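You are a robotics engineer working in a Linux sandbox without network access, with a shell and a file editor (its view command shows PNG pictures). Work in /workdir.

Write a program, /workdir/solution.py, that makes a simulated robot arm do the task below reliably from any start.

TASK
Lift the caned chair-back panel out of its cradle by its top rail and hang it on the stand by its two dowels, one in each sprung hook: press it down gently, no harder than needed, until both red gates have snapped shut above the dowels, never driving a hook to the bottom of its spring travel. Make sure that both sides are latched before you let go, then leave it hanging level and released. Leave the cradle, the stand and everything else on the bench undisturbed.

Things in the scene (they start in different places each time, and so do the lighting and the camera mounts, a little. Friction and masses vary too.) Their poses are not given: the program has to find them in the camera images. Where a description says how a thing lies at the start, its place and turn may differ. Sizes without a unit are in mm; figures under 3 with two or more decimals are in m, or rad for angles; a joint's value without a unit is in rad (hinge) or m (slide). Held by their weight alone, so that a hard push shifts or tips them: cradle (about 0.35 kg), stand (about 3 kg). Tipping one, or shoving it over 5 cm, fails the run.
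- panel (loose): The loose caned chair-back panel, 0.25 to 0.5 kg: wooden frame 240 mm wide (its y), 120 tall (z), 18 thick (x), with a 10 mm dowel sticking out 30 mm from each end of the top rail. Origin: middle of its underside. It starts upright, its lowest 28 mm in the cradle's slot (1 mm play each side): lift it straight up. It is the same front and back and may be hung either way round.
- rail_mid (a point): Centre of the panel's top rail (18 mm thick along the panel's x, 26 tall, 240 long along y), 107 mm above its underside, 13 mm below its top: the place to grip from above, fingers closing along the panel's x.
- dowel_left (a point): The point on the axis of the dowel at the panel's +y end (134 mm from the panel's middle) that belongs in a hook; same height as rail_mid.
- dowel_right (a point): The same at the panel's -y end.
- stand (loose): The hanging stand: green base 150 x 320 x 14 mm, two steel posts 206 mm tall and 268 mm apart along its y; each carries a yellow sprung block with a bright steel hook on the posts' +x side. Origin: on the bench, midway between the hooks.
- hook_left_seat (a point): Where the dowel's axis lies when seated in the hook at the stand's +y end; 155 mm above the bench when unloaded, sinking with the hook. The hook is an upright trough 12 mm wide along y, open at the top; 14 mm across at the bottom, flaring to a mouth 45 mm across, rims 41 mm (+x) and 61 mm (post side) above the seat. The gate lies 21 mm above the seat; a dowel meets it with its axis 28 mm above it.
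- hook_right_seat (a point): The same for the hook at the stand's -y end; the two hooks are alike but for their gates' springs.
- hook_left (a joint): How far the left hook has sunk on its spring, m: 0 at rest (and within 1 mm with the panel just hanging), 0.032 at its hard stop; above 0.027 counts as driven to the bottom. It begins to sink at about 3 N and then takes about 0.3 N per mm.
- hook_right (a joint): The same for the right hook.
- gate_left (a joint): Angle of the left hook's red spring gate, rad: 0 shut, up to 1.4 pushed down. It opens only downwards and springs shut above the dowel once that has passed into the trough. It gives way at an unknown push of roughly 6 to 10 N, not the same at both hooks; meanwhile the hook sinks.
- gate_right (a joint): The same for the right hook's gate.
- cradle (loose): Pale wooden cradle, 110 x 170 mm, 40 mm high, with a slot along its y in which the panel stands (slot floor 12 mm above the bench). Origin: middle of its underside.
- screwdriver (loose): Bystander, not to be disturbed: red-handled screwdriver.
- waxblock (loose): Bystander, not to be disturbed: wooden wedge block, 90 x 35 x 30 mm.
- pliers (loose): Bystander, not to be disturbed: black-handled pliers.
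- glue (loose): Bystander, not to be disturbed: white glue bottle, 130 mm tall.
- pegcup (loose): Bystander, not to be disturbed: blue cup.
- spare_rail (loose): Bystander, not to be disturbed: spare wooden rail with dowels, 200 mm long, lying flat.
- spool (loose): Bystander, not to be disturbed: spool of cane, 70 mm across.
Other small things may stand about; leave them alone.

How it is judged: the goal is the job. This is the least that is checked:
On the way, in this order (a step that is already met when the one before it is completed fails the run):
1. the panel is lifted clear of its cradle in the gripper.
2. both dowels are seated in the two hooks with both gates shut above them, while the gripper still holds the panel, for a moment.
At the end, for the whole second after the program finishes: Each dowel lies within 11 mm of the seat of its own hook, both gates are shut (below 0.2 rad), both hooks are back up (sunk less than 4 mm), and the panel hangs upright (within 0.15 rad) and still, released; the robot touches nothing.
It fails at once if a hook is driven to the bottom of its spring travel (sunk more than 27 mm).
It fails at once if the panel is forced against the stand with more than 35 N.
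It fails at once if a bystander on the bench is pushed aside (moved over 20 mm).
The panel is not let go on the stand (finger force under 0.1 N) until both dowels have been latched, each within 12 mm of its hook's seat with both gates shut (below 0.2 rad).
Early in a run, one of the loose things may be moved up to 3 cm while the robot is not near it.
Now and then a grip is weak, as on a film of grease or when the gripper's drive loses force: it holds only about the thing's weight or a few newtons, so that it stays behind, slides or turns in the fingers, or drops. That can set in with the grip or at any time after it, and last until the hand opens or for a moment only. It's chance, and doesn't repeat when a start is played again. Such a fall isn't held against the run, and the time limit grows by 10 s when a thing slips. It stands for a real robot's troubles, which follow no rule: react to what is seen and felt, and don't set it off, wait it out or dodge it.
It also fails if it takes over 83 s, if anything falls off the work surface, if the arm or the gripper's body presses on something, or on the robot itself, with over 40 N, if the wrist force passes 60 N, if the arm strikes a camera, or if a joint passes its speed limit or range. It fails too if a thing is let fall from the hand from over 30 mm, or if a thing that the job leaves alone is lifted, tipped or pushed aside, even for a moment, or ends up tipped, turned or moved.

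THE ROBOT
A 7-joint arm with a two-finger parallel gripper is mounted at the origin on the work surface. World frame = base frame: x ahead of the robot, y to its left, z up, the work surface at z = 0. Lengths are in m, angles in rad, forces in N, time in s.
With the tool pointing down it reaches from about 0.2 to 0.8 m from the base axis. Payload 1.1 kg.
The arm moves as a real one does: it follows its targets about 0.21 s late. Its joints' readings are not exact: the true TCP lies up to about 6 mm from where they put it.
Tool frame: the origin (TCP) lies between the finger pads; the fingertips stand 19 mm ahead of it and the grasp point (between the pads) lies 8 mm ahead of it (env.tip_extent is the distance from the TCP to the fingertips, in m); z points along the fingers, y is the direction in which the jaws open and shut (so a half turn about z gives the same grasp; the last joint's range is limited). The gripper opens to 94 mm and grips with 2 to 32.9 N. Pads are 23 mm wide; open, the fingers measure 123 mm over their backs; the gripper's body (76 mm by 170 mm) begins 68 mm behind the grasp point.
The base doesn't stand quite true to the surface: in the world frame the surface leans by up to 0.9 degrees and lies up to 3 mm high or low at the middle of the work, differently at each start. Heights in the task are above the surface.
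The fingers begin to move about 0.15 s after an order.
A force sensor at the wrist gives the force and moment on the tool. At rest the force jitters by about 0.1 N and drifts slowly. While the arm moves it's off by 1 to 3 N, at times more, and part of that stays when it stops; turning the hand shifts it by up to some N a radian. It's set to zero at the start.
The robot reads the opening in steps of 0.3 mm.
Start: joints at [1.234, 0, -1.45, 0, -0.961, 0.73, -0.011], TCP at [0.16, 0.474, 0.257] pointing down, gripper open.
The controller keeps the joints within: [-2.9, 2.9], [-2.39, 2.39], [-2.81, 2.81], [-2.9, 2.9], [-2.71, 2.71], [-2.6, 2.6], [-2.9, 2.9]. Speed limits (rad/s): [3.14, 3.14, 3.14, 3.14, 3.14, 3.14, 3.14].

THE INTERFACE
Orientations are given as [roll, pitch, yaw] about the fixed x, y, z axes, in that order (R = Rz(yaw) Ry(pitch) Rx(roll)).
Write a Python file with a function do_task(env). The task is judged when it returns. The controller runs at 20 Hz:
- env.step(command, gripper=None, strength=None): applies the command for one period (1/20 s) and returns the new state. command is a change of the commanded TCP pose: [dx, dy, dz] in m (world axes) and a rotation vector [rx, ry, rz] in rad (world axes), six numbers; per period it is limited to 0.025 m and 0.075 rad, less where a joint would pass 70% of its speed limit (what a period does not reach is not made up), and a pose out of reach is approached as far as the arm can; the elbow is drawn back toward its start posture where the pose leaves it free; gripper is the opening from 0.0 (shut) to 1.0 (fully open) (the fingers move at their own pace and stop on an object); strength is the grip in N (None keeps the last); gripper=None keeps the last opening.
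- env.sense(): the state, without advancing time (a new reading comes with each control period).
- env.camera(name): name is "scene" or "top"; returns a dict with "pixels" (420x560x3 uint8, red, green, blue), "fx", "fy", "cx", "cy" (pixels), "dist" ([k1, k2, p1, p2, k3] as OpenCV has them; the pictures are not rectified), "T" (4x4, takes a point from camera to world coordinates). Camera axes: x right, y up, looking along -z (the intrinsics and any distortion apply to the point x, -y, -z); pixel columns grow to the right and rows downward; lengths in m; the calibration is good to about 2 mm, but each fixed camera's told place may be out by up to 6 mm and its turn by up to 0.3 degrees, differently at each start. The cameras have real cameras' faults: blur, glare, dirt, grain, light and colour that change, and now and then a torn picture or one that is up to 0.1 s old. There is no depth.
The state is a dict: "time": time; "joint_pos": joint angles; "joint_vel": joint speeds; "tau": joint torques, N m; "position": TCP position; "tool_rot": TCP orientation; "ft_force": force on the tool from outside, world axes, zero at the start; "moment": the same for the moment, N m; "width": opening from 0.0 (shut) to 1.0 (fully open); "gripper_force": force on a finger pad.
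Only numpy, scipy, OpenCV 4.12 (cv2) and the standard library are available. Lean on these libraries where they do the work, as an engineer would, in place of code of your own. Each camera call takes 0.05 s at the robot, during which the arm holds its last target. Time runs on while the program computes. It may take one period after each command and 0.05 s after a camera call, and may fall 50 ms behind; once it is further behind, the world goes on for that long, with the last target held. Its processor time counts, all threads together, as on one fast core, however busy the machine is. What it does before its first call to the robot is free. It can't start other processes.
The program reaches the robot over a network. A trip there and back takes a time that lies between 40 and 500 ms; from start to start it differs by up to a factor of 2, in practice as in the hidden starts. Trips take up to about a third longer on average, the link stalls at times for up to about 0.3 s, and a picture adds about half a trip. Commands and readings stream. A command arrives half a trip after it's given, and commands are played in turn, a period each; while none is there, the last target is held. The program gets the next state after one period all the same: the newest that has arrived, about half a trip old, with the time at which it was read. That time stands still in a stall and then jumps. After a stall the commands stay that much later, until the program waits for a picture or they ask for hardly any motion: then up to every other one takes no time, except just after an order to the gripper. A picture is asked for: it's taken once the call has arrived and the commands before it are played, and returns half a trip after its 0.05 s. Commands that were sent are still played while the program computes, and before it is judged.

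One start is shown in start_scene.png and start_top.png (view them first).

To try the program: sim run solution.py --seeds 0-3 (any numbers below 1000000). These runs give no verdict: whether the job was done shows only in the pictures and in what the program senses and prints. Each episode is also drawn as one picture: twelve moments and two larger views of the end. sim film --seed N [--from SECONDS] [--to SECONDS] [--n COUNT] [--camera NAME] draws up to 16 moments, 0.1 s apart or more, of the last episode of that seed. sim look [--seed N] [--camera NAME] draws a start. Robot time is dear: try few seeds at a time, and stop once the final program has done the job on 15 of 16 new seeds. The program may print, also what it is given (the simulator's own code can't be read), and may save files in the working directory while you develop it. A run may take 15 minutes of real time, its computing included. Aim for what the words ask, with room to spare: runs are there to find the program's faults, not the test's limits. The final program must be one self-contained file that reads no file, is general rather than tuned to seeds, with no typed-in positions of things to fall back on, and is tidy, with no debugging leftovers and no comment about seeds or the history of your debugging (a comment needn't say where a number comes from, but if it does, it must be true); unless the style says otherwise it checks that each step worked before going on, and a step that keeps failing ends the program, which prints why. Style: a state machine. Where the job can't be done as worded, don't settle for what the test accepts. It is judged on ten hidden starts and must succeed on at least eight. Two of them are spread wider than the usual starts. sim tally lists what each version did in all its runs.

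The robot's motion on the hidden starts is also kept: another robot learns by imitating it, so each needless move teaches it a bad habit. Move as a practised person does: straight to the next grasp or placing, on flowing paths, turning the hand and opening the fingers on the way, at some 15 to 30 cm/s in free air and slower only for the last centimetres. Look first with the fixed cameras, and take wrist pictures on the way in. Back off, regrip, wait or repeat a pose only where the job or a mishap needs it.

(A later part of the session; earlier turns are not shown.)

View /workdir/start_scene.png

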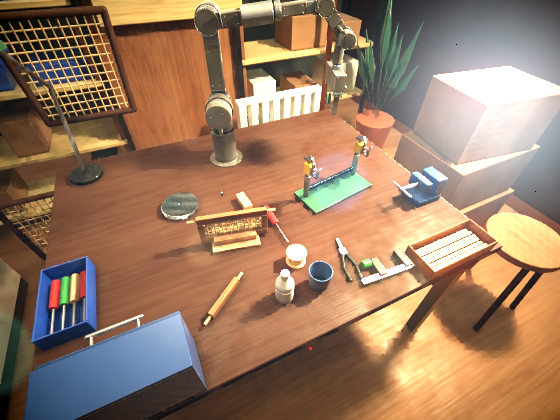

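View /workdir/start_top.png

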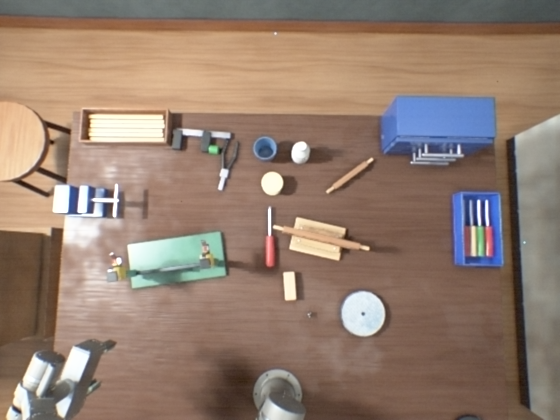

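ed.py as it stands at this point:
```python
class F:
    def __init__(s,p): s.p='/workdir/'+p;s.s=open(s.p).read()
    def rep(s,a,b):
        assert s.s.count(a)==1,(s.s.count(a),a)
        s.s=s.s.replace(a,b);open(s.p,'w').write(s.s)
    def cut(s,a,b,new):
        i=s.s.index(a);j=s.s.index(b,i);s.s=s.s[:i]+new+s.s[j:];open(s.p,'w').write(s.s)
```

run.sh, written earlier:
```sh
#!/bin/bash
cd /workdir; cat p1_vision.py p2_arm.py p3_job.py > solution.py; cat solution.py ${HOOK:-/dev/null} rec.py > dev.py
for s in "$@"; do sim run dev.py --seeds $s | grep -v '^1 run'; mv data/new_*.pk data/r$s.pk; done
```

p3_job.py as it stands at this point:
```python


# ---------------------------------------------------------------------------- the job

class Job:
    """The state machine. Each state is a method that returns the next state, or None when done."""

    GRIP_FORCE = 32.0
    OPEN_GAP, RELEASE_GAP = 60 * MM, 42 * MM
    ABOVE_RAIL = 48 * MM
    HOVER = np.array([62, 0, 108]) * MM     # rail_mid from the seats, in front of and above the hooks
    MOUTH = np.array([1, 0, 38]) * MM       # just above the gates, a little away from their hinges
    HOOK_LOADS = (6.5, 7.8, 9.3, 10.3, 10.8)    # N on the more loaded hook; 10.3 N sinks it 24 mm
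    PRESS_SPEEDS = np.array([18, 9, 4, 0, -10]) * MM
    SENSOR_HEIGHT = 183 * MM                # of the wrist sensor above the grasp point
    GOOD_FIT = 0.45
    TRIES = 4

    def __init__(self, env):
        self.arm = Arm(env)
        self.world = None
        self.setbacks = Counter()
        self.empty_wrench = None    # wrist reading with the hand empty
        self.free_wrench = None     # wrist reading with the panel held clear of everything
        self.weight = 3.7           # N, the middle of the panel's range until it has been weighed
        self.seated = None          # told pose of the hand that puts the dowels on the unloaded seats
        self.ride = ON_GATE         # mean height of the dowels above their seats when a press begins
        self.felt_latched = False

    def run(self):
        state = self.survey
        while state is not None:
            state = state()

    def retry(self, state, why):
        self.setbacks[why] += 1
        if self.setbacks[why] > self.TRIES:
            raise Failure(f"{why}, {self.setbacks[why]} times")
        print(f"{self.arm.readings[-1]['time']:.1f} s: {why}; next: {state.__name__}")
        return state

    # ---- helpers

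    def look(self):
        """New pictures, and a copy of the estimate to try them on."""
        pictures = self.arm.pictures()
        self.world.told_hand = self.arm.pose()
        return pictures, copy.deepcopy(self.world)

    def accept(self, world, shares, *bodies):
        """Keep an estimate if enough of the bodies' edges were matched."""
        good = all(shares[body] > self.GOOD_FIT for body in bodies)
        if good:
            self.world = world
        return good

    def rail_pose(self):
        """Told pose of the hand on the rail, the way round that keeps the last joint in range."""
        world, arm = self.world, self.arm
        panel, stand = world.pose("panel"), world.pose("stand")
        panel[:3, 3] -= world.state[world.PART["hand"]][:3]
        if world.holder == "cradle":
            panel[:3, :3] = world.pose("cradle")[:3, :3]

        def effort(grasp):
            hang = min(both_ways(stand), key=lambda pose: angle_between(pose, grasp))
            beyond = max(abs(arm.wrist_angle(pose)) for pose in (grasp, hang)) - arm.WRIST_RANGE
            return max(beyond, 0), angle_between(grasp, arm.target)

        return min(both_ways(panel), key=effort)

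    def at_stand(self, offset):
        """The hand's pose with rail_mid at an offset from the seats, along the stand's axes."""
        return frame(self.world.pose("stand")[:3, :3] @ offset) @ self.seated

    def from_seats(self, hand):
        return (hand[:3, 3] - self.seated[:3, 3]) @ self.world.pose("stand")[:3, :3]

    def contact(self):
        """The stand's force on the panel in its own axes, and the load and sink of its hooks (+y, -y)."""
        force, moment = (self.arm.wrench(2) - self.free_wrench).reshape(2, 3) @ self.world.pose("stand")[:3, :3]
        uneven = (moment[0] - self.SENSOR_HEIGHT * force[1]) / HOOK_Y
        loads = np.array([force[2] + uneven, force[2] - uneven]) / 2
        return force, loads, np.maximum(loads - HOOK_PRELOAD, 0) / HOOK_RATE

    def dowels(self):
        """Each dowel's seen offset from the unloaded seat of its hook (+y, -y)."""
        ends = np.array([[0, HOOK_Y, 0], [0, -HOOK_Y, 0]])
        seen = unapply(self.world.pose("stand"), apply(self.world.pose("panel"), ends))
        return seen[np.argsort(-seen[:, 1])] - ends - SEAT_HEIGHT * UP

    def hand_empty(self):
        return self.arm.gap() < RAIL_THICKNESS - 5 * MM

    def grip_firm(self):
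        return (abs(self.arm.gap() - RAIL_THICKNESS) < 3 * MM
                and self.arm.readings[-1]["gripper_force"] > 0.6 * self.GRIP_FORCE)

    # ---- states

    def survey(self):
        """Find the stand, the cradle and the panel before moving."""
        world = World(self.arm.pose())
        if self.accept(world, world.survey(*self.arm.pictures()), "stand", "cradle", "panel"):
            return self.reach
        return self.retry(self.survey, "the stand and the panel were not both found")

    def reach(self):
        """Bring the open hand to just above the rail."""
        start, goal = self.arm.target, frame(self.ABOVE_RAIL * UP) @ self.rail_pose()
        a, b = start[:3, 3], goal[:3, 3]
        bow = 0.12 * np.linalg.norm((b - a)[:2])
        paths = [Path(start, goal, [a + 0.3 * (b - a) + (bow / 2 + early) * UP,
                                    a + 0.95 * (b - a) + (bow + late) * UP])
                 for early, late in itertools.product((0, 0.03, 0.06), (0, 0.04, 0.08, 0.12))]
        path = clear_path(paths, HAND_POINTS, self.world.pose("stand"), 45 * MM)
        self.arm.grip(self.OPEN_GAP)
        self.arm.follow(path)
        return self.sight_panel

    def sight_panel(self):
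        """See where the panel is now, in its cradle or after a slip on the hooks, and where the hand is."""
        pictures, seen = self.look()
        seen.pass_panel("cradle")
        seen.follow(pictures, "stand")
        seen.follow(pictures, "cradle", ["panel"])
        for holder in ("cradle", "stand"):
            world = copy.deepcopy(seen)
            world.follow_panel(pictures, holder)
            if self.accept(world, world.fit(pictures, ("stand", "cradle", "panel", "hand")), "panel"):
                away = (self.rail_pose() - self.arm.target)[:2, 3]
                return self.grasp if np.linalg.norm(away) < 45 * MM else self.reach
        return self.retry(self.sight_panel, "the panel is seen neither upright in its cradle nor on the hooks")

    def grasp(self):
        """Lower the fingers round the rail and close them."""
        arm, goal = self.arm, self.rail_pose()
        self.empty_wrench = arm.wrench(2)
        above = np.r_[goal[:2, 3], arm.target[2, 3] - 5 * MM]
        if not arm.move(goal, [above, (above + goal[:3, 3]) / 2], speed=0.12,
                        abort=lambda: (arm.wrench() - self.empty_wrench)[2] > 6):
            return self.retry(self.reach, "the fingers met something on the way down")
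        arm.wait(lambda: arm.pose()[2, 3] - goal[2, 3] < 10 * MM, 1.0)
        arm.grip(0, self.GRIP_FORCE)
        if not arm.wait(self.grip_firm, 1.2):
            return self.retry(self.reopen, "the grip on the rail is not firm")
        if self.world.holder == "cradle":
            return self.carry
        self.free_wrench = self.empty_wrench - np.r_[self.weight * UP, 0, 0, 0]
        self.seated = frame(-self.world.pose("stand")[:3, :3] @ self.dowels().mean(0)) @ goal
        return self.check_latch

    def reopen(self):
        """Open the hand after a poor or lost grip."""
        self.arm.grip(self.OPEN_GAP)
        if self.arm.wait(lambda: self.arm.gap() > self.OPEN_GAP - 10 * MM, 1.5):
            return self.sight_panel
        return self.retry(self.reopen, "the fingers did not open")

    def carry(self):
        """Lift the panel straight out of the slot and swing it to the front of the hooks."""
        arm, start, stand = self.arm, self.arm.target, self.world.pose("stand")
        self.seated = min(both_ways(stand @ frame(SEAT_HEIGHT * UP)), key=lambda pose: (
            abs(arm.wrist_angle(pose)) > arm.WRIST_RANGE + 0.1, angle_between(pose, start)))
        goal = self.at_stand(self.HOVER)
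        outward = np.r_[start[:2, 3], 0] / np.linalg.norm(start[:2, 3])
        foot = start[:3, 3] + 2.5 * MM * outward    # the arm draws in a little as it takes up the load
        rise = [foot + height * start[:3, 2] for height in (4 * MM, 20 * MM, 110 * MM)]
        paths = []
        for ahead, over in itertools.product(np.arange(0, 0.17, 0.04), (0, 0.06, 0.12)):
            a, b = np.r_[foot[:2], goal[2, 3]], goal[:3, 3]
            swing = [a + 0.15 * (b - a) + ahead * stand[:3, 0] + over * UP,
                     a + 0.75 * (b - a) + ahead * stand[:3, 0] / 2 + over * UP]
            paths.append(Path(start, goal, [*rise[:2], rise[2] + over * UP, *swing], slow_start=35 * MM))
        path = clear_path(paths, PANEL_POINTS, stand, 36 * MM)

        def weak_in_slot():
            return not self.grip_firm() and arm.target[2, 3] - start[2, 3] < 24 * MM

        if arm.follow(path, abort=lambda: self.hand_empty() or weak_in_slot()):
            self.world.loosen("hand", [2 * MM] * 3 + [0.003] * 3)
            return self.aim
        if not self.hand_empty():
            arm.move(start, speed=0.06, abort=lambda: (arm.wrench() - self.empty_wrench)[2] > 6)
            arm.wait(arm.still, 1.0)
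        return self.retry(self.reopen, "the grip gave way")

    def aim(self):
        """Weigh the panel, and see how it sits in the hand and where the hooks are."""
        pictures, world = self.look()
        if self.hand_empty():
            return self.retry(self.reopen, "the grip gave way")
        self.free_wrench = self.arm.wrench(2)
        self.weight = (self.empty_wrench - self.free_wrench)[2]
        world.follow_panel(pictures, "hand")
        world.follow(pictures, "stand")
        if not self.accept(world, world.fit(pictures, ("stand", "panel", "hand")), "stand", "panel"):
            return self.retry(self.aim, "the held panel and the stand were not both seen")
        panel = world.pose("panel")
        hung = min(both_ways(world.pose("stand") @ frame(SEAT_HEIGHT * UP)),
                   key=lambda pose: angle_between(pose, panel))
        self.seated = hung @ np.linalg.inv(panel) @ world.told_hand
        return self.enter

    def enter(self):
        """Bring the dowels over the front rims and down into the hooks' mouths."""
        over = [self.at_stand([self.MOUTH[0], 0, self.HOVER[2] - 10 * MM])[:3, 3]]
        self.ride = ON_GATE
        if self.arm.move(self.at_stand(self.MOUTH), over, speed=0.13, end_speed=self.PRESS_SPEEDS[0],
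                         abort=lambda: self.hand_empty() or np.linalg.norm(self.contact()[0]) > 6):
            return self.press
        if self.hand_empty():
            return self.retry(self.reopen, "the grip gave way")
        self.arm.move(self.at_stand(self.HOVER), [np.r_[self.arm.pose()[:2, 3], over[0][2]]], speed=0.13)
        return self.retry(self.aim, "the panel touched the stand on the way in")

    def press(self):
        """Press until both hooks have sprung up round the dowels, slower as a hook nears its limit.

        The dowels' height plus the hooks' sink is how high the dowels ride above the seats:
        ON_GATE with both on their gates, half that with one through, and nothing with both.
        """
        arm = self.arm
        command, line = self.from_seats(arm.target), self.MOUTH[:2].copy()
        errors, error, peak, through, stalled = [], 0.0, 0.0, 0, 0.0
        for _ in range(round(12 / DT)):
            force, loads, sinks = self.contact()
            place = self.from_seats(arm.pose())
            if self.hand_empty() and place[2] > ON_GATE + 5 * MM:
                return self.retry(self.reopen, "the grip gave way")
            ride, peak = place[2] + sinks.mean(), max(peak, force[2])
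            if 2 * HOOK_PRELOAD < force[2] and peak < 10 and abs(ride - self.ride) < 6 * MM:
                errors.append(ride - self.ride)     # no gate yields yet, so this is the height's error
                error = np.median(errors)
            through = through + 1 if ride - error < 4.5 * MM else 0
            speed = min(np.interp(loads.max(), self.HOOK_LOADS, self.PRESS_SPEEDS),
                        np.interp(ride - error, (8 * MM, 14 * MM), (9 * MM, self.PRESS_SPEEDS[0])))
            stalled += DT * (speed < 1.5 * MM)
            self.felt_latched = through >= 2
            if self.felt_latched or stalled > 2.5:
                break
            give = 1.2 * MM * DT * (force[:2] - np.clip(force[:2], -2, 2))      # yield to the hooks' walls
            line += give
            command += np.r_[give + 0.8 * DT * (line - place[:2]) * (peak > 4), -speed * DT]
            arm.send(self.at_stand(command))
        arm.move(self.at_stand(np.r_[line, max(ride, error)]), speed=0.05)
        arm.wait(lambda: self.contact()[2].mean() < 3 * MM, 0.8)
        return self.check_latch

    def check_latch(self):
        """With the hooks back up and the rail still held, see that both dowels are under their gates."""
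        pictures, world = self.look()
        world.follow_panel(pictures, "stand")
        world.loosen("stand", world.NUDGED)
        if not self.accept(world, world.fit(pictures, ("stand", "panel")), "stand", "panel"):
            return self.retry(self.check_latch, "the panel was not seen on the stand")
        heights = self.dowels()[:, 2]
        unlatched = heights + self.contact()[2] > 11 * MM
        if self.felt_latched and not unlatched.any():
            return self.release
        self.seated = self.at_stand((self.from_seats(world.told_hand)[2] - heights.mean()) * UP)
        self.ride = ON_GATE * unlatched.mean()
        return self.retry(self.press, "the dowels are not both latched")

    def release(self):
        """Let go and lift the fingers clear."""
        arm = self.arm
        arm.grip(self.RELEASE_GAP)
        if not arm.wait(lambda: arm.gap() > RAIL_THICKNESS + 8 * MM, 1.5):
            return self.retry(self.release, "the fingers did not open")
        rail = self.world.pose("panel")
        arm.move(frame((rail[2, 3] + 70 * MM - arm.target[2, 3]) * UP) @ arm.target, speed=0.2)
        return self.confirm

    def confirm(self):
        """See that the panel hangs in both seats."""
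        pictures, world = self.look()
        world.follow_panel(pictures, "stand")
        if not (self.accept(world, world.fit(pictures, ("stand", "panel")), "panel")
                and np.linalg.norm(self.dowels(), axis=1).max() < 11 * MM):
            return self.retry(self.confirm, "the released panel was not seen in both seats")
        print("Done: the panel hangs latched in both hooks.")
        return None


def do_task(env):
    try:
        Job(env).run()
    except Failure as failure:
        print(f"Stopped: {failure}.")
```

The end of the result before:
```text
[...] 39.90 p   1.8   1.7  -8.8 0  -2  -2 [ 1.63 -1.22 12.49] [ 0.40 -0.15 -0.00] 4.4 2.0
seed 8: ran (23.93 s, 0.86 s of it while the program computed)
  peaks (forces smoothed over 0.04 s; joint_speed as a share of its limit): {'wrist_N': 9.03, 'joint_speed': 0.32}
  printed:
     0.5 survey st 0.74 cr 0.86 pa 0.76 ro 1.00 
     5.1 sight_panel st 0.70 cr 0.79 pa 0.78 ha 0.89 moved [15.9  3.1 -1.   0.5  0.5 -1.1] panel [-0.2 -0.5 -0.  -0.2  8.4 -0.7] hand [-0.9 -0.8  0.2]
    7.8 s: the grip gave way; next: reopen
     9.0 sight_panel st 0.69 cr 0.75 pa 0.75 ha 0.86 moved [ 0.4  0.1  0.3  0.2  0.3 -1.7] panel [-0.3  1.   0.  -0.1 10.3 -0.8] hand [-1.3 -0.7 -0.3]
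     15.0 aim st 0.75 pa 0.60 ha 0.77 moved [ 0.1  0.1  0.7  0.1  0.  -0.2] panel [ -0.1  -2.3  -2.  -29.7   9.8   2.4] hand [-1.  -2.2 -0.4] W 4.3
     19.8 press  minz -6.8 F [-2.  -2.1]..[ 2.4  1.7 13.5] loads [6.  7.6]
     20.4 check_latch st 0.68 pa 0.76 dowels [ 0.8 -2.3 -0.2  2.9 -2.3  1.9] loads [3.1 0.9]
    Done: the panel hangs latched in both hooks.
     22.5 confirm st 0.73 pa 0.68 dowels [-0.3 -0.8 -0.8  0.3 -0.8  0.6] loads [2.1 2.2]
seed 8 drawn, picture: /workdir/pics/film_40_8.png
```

```bash
cd /workdir; python3 - <<'E'
from ed import F
j=F('p3_job.py')
j.cut("        force, moment = (self.arm.wrench(2)","        loads = np.array","""        stand = self.world.pose("stand")
        force, moment = (self.arm.wrench(2) - self.free_wrench).reshape(2, 3) @ stand[:3, :3]
        hand = self.arm.pose()
        sensor = unapply(stand, apply(hand, self.SENSOR_HEIGHT * UP))
        lever = sensor - (SEAT_HEIGHT + self.from_seats(hand)[2]) * UP
        uneven = (moment[0] + lever[1] * force[2] - lever[2] * force[1]) / HOOK_Y
""")
j.cut("            speed = min(np.interp(loads.max()","            self.felt_latched = through","""            speeds = np.interp(loads, self.HOOK_LOADS, self.PRESS_SPEEDS)
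            pace = min(speeds.min(), np.interp(ride - error, (8 * MM, 14 * MM), (gentle, brisk)))
            speeds = np.minimum(speeds, max(pace, gentle))
            stalled += DT * (speeds.mean() < 1.5 * MM)
""")
j.rep("-speed * DT]\n","""-speeds.mean() * DT]
            roll = frame(rotvec=((speeds[1] - speeds[0]) * DT / (2 * HOOK_Y), 0, 0))
            self.seated = seats @ roll @ np.linalg.inv(seats) @ self.seated
""")
j.rep("""        arm = self.arm
        command, line""","""        arm, seats = self.arm, self.seats()
        brisk, gentle = self.PRESS_SPEEDS[:2]
        command, line""")
j.rep("Press until both hooks have sprung up round the dowels, slower as a hook nears its limit.","Press until both hooks have sprung up round the dowels.")
j.rep("and nothing with both.\n","and nothing with both.\n        Each end slows as its hook nears the limit, so the hand leans toward the end with room left.\n")
j.rep("    def at_stand(",'''    def seats(self):
        """The pose midway between the unloaded seats."""
        return self.world.pose("stand") @ frame(SEAT_HEIGHT * UP)

    def at_stand(''')
j.rep("both_ways(stand @ frame(SEAT_HEIGHT * UP))","both_ways(self.seats())")
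j.rep("""both_ways(world.pose("stand") @ frame(SEAT_HEIGHT * UP)),
                   key""","both_ways(self.seats()), key")
j.rep("RAIL_THICKNESS + 8 * MM, 1.5","RAIL_THICKNESS + 12 * MM, 1.5")
j.rep("TRIES = 4","TRIES = 5")
E
HOOK=h_press.py bash run.sh 16; bash run.sh 16 7 10 11 13 14 15 17 18 19 20 21 23 | grep -v 'drawn\|printed\|survey'
```

```text
seed 16: ran (24.69 s, 0.53 s of it while the program computed)
  peaks (forces smoothed over 0.04 s; joint_speed as a share of its limit): {'wrist_N': 14.94, 'joint_speed': 0.33}
  printed:
     0.4 survey st 0.72 cr 0.79 pa 0.95 ro 1.00 
     3.8 sight_panel st 0.68 cr 0.84 pa 0.86 ha 0.88 moved [ -6.8 -17.4  -2.2   0.4   0.7  -0.5] panel [ 0.3  1.1  0.  -0.2  8.4 -0.5] hand [-0.5 -1.8 -0.9]
     8.6 aim st 0.63 pa 0.79 ha 0.86 moved [ 0.3 -0.3 -0.1  0.2 -0.1 -0.4] panel [ 0.   0.8 -0.3  8.1 -2.6  0.4] hand [-2.3 -0.7 -2. ] W 2.4
     12.3 press  minz 1.4 F [-2.1 -1.3]..[2.4 1.7 9.2] loads [4.9 4.3]
    12.9 s: the dowels are not both latched; next: press
     12.9 check_latch st 0.65 pa 0.84 dowels [ 0.1  0.8 28.1  0.1  0.9 29.9] loads [1.5 0.9]
     15.3 press  minz 0.2 F [-1.8 -0.8]..[1.6 1.  6.8] loads [3.7 3.2]
    15.7 s: the dowels are not both latched; next: press
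     15.7 check_latch st 0.69 pa 0.85 dowels [ 1.  -0.1 24.8  0.4 -0.1 27.8] loads [3.7 2.3]
     20.4 press  minz -17.4 F [-1.6 -2.4]..[ 2.8  2.5 17.3] loads [11.   7.2]
     21.1 check_latch st 0.75 pa 0.85 dowels [ 0.9 -2.4  3.5 -0.2 -2.4  1.5] loads [-0.  -0.2]
    Done: the panel hangs latched in both hooks.
     23.3 confirm st 0.66 pa 0.87 dowels [ 2.4 -1.9 -1.2  1.  -1.9 -3.9] loads [1.3 1.1]
seed 16 drawn, picture: /workdir/pics/film_41_16.png
seed 16: ran (17.31 s, 0.58 s of it while the program computed)
  peaks (forces smoothed over 0.04 s; joint_speed as a share of its limit): {'wrist_N': 10.09, 'joint_speed': 0.32}
     3.8 sight_panel st 0.70 cr 0.84 pa 0.88 ha 0.88 moved [ -6.6 -17.4  -2.4   0.4   0.6  -0.5] panel [ 0.3  1.1  0.  -0.2  8.5 -0.5] hand [-0.4 -1.8 -1. ]
     8.6 aim st 0.63 pa 0.80 ha 0.83 moved [ 0.3 -0.2 -0.3  0.2 -0.1 -0.4] panel [ 0.   1.1 -0.2  6.9 -1.6  0.6] hand [-2.6 -0.9 -2.2] W 2.5
     13.7 press  minz -7.5 F [-2.  -2.1]..[ 4.7  2.4 12.4] loads [7.  6.7]
     14.1 check_latch st 0.63 pa 0.85 dowels [ 1.3  0.7 -1.8 -0.2  0.7  1.1] loads [ 3.5 -0.1]
    Done: the panel hangs latched in both hooks.
     15.9 confirm st 0.60 pa 0.85 dowels [2.  0.1 0.6 0.5 0.1 1.6] loads [1.4 1. ]
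seed 7: ran (19.69 s, 0.72 s of it while the program computed)
  peaks (forces smoothed over 0.04 s; joint_speed as a share of its limit): {'wrist_N': 9.54, 'joint_speed': 0.26}
     5.3 sight_panel st 0.77 cr 0.79 pa 0.84 ha 0.78 moved [-13.8  -7.6  -2.1   0.4   0.   -0.7] panel [ 0.1 -1.  -0.  -0.2  5.4  0.1] hand [-1.   0.5  0.4]
     10.9 aim st 0.73 pa 0.68 ha 0.90 moved [ 0.5 -0.2  1.1  0.5 -0.   0.2] panel [ -0.2  -1.6  -0.7 -13.8  -0.2   1.1] hand [-3.5 -0.5 -1.9] W 3.4
     16.1 press  minz -10.2 F [-2.7 -1.7]..[ 1.6  1.1 12.5] loads [6.9 6.9]
     16.4 check_latch st 0.74 pa 0.80 dowels [ 0.4 -2.8  1.7  0.6 -2.8 -0.6] loads [ 3.2 -0.2]
    Done: the panel hangs latched in both hooks.
     18.3 confirm st 0.80 pa 0.86 dowels [ 0.2 -1.3  1.5  0.9 -1.3  0.1] loads [1.7 1.5]
seed 10: ran (20.18 s, 0.73 s of it while the program computed)
  peaks (forces smoothed over 0.04 s; joint_speed as a share of its limit): {'wrist_N': 9.8, 'joint_speed': 0.29}
     5.7 sight_panel st 0.79 cr 0.79 pa 0.87 ha 0.70 moved [  6.9 -20.4  -3.    0.4  -0.1  -0.8] panel [ 0.3 -1.   0.  -0.3  4.6 -0. ] hand [-1.1  0.5  0.8]
     11.2 aim st 0.81 pa 0.74 ha 0.90 moved [0.2 0.2 0.7 0.2 0.1 0. ] panel [-0.  -1.6  0.5  1.4  0.   0.6] hand [-1.8 -2.  -0.2] W 2.3
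     16.2 press  minz -7.7 F [-2.7 -1.4]..[ 2.3  1.9 12.2] loads [6.4 6.7]
     16.7 check_latch st 0.82 pa 0.76 dowels [-1.1  2.4 -4.5 -0.1  2.5  2. ] loads [3.6 0. ]
    Done: the panel hangs latched in both hooks.
     18.8 confirm st 0.82 pa 0.83 dowels [-1.8  1.8 -1.2 -0.9  1.8  1.1] loads [1.  1.1]
seed 11: ran (20.06 s, 0.58 s of it while the program computed)
  peaks (forces smoothed over 0.04 s; joint_speed as a share of its limit): {'wrist_N': 13.0, 'joint_speed': 0.26}
     3.6 sight_panel st 0.76 cr 0.81 pa 0.75 ha 0.86 moved [ 0.6 -0.1  0.   0.5 -0.1 -1.8] panel [-0.   0.1 -0.  -0.4 13.4 -1.4] hand [-2.  -2.6  0.1]
     9.9 aim st 0.78 pa 0.75 ha 0.96 moved [-8.2 24.7 -0.4  0.3 -0.2 -0.6] panel [ 0.1  2.4 -2.2 11.9 13.  -0.8] hand [-2.7 -0.2 -0. ] W 2.9
     15.6 press  minz -9.0 F [-6.3 -1.4]..[ 4.6  3.7 15.8] loads [7.9 7.9]
     16.3 check_latch st 0.74 pa 0.95 dowels [0.5 1.6 1.4 0.5 1.6 5.5] loads [ 3.2 -0.4]
    Done: the panel hangs latched in both hooks.
     18.5 confirm st 0.75 pa 0.94 dowels [ 0.2  1.7  1.9 -0.4  1.7  2.7] loads [1.9 1.1]
seed 13: ran (20.77 s, 0.83 s of it while the program computed)
  peaks (forces smoothed over 0.04 s; joint_speed as a share of its limit): {'wrist_N': 7.54, 'joint_speed': 0.31}
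     5.2 sight_panel st 0.72 cr 0.85 pa 0.97 ha 0.85 moved [ -6.1 -26.9   1.4   0.2   0.   -0.5] panel [ 0.   0.2  0.   0.3  4.3 -0.2] hand [-1.8  0.5  1.5]
     11.3 aim st 0.73 pa 0.76 ha 0.91 moved [ 0.3 -0.1 -0.3  0.2  0.   0.1] panel [  0.   -1.1  -0.6 -14.3   8.3   1.2] hand [-2.  -2.6  1.4] W 4.7
     16.4 press  minz -10.2 F [-4.2 -1. ]..[ 3.4  1.  12.5] loads [6.2 6.8]
     17.1 check_latch st 0.64 pa 0.96 dowels [-0.8  1.4  3.4 -2.3  1.5  7.4] loads [ 0.1 -0.1]
    Done: the panel hangs latched in both hooks.
     19.3 confirm st 0.69 pa 0.87 dowels [ 0.   1.5  1.6 -0.8  1.5  0.8] loads [2.5 2.3]
seed 14: ran (20.38 s, 0.58 s of it while the program computed)
  peaks (forces smoothed over 0.04 s; joint_speed as a share of its limit): {'wrist_N': 9.85, 'joint_speed': 0.33}
     5.3 sight_panel st 0.75 cr 0.77 pa 0.79 ha 0.97 moved [21.5 -5.5  4.1  0.5  0.1  1.2] panel [0.4 0.5 0.  0.1 0.4 0.7] hand [-1.7  1.2 -0.2]
     11.3 aim st 0.73 pa 0.62 ha 0.72 moved [ 0.7 -0.1 -1.4  0.  -0.2 -0.4] panel [-0.1 -2.   0.8 -9.8  4.   0.3] hand [-3.  -0.3  0.8] W 3.7
     16.2 press  minz -4.5 F [-2.9 -1.4]..[ 1.4  0.5 13.3] loads [6.  7.7]
     16.9 check_latch st 0.74 pa 0.82 dowels [-0.4  0.2 -0.1 -0.4  0.2  3.2] loads [ 3.6 -0. ]
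    Done: the panel hangs latched in both hooks.
     18.9 confirm st 0.71 pa 0.81 dowels [-0.1  0.2  0.4  0.3  0.3  2.7] loads [1.8 1.7]
seed 15: ran (17.96 s, 0.75 s of it while the program computed)
  peaks (forces smoothed over 0.04 s; joint_speed as a share of its limit): {'wrist_N': 12.62, 'joint_speed': 0.29}
     3.6 sight_panel st 0.74 cr 0.83 pa 0.87 ha 0.96 moved [ 0.3 -0.1  0.2  0.6  0.  -1.3] panel [-0.2  1.1  0.   0.   7.8 -0.9] hand [-1.8 -1.5  0.7]
     9.2 aim st 0.71 pa 0.72 ha 0.94 moved [18.9 15.4 -4.1  0.2 -0.2 -0.6] panel [ 0.2  2.  -0.4  7.7 -9.6 -0.8] hand [-0.  -1.   1.2] W 3.6
     14.2 press  minz -4.0 F [-2.2 -2.8]..[ 6.7  3.3 15.9] loads [8.8 7.3]
     14.7 check_latch st 0.73 pa 0.98 dowels [-0.5  1.8 -1.2 -0.   1.8  1.4] loads [3.  2.4]
    Done: the panel hangs latched in both hooks.
     16.5 confirm st 0.71 pa 0.95 dowels [ 1.   2.  -0.1  1.4  2.   1.2] loads [1.8 1.5]
seed 17: ran (19.86 s, 0.69 s of it while the program computed)
  peaks (forces smoothed over 0.04 s; joint_speed as a share of its limit): {'wrist_N': 8.89, 'joint_speed': 0.32}
     5.2 sight_panel st 0.76 cr 0.81 pa 0.89 ha 0.62 moved [  1.4 -17.6  -1.3   0.2  -0.3  -0.9] panel [-0.1 -0.5 -0.  -0.4 13.9 -0.2] hand [-1.4  1.2 -0.7]
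     11.3 aim st 0.75 pa 0.74 ha 0.91 moved [ 0.6  0.1 -0.4  0.1 -0.3 -0.4] panel [ -0.1  -1.6  -2.7 -22.    6.6   4.2] hand [-1.7 -1.9 -0.7] W 3.6
     15.8 press  minz -5.8 F [-2.8 -0.9]..[ 1.7  1.  12.6] loads [5.7 7. ]
     16.4 check_latch st 0.79 pa 0.80 dowels [-1.8  2.9 -0.6  0.4  2.9 -0.8] loads [1.9 3.3]
    Done: the panel hangs latched in both hooks.
     18.4 confirm st 0.80 pa 0.86 dowels [-0.3  0.5 -0.7  0.1  0.5  0.9] loads [1.7 2.1]
seed 18: ran (17.93 s, 0.69 s of it while the program computed)
  peaks (forces smoothed over 0.04 s; joint_speed as a share of its limit): {'wrist_N': 9.47, 'joint_speed': 0.33}
     4.0 sight_panel st 0.81 cr 0.89 pa 0.84 ha 0.90 moved [ 3.8 29.7  2.4  0.5  0.4 -0.6] panel [-0.1  0.7  0.  -0.2  3.7 -1. ] hand [-2.4 -2.6 -0.2]
     9.4 aim st 0.75 pa 0.81 ha 1.00 moved [-0.  -0.2 -1.6  0.2 -0.2 -0.6] panel [ 0.1  1.6 -1.3  5.8  1.5  0. ] hand [-2.5 -0.7 -0.4] W 2.7
     14.0 press  minz -4.7 F [-1.4 -1.1]..[ 4.8  2.7 11.9] loads [5.9 6.5]
     14.5 check_latch st 0.69 pa 0.86 dowels [ 0.1  1.5 -2.   0.1  1.6  3.5] loads [ 3.3 -0. ]
    Done: the panel hangs latched in both hooks.
     16.5 confirm st 0.71 pa 0.88 dowels [ 0.3  1.1 -1.5  0.2  1.1  2. ] loads [1.3 1.5]
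seed 19: ran (22.59 s, 0.82 s of it while the program computed)
  peaks (forces smoothed over 0.04 s; joint_speed as a share of its limit): {'wrist_N': 8.1, 'joint_speed': 0.24}
     4.3 sight_panel st 0.78 cr 0.92 pa 0.90 ha 0.88 moved [ 0.4 -0.1  1.6  0.4  0.1  1.3] panel [-0.8  0.8 -0.   0.6 13.2  0.6] hand [-1.2 -1.8  0. ]
    6.6 s: the grip gave way; next: reopen
     7.9 sight_panel st 0.79 cr 0.83 pa 0.80 ha 0.96 moved [19.1 12.3 -1.  -5.2  1.  24.1] panel [-0.2  2.6 -0.   0.1 11.  -0.2] hand [-1.4 -1.8 -0. ]
     13.3 aim st 0.81 pa 0.80 ha 0.80 moved [ 0.4 -0.4 -0.6  0.1 -0.2 -0.3] panel [-0.  -0.6  0.8  8.1  3.2  0.2] hand [-2.3 -0.3 -0.9] W 4.6
     18.1 press  minz -7.2 F [-2.8 -1. ]..[ 2.1  1.8 12.5] loads [6.8 6.5]
     18.9 check_latch st 0.86 pa 0.88 dowels [-1.3 -0.1 -1.1 -0.3 -0.   3. ] loads [ 3.4 -0.2]
    Done: the panel hangs latched in both hooks.
     21.1 confirm st 0.88 pa 0.87 dowels [-1.  -0.9  1.4 -0.6 -0.9  0.1] loads [2.3 2.1]
seed 20: ran (17.48 s, 0.52 s of it while the program computed)
  peaks (forces smoothed over 0.04 s; joint_speed as a share of its limit): {'wrist_N': 9.57, 'joint_speed': 0.28}
     3.7 sight_panel st 0.72 cr 0.60 pa 0.67 ha 0.96 moved [ -0.7 -24.    1.2   0.3  -0.2   1.8] panel [-0.4  2.  -0.1  0.3 25.4  1. ] hand [-1.9 -1.5  0.2]
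     8.9 aim st 0.72 pa 0.84 ha 0.78 moved [ 0.2  0.1 -1.6  0.1 -0.1 -0.1] panel [ 0.2  2.1 -0.4 10.   7.3 -0.5] hand [-2.9 -0.6  0.6] W 3.3
     13.5 press  minz -3.9 F [-2.2 -1. ]..[ 2.5  2.7 12.7] loads [6.2 7.5]
     14.1 check_latch st 0.68 pa 0.86 dowels [ 1.4  0.3 -0.3  0.5  0.3  1.9] loads [3. 0.]
    Done: the panel hangs latched in both hooks.
     16.1 confirm st 0.73 pa 0.90 dowels [ 0.3  0.6 -0.7 -0.4  0.6  0.9] loads [1.4 1.6]
seed 21: ran (19.97 s, 0.69 s of it while the program computed)
  peaks (forces smoothed over 0.04 s; joint_speed as a share of its limit): {'wrist_N': 10.12, 'joint_speed': 0.25}
     5.5 sight_panel st 0.80 cr 0.81 pa 0.86 ha 0.83 moved [ 15.5 -25.2   0.9   0.3   0.5   0.7] panel [ 0.3 -1.4 -0.1 -0.6  3.9  0.2] hand [-0.9 -1.8  0.1]
     10.8 aim st 0.84 pa 0.88 ha 0.81 moved [ 0.1 -0.   0.6  0.  -0.1 -0.3] panel [-0.  -0.1  0.6 -2.1  3.3  0.2] hand [-2.3 -2.  -0.3] W 3.1
     15.9 press  minz -6.3 F [-2.7 -2. ]..[ 2.3  1.8 13.5] loads [6.3 8.5]
     16.4 check_latch st 0.86 pa 0.82 dowels [ 0.6  0.7 -1.3 -0.5  0.7  2. ] loads [3.3 0.2]
    Done: the panel hangs latched in both hooks.
     18.5 confirm st 0.85 pa 0.92 dowels [ 0.3  0.   0.4 -1.6  0.1 -0.9] loads [1.5 1.5]
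seed 23: ran (18.22 s, 0.66 s of it while the program computed)
  peaks (forces smoothed over 0.04 s; joint_speed as a share of its limit): {'wrist_N': 8.13, 'joint_speed': 0.37}
     3.3 sight_panel st 0.74 cr 0.70 pa 0.69 ha 0.87 moved [ 11.2 -21.1   2.   -0.2   0.3   2. ] panel [ 0.9  0.3 -0.1 -0.3 10.1  0.3] hand [-1.2 -2.1 -0.9]
     9.2 aim st 0.74 pa 0.81 ha 0.81 moved [0.5 0.4 0.8 0.  0.1 0.4] panel [ 0.   2.   0.3 15.8  3.6  0.6] hand [-3.1 -1.8 -1. ] W 4.1
     14.2 press  minz -6.9 F [-2.1 -1.1]..[ 2.4  1.7 12.3] loads [7.2 6.4]
     14.8 check_latch st 0.78 pa 0.89 dowels [-1.9  2.3 -1.6 -1.   2.4  2.8] loads [ 3.1 -0.3]
    Done: the panel hangs latched in both hooks.
     16.8 confirm st 0.77 pa 0.90 dowels [-1.3  1.2 -1.  -0.4  1.2  0.7] loads [2.3 1.6]
```

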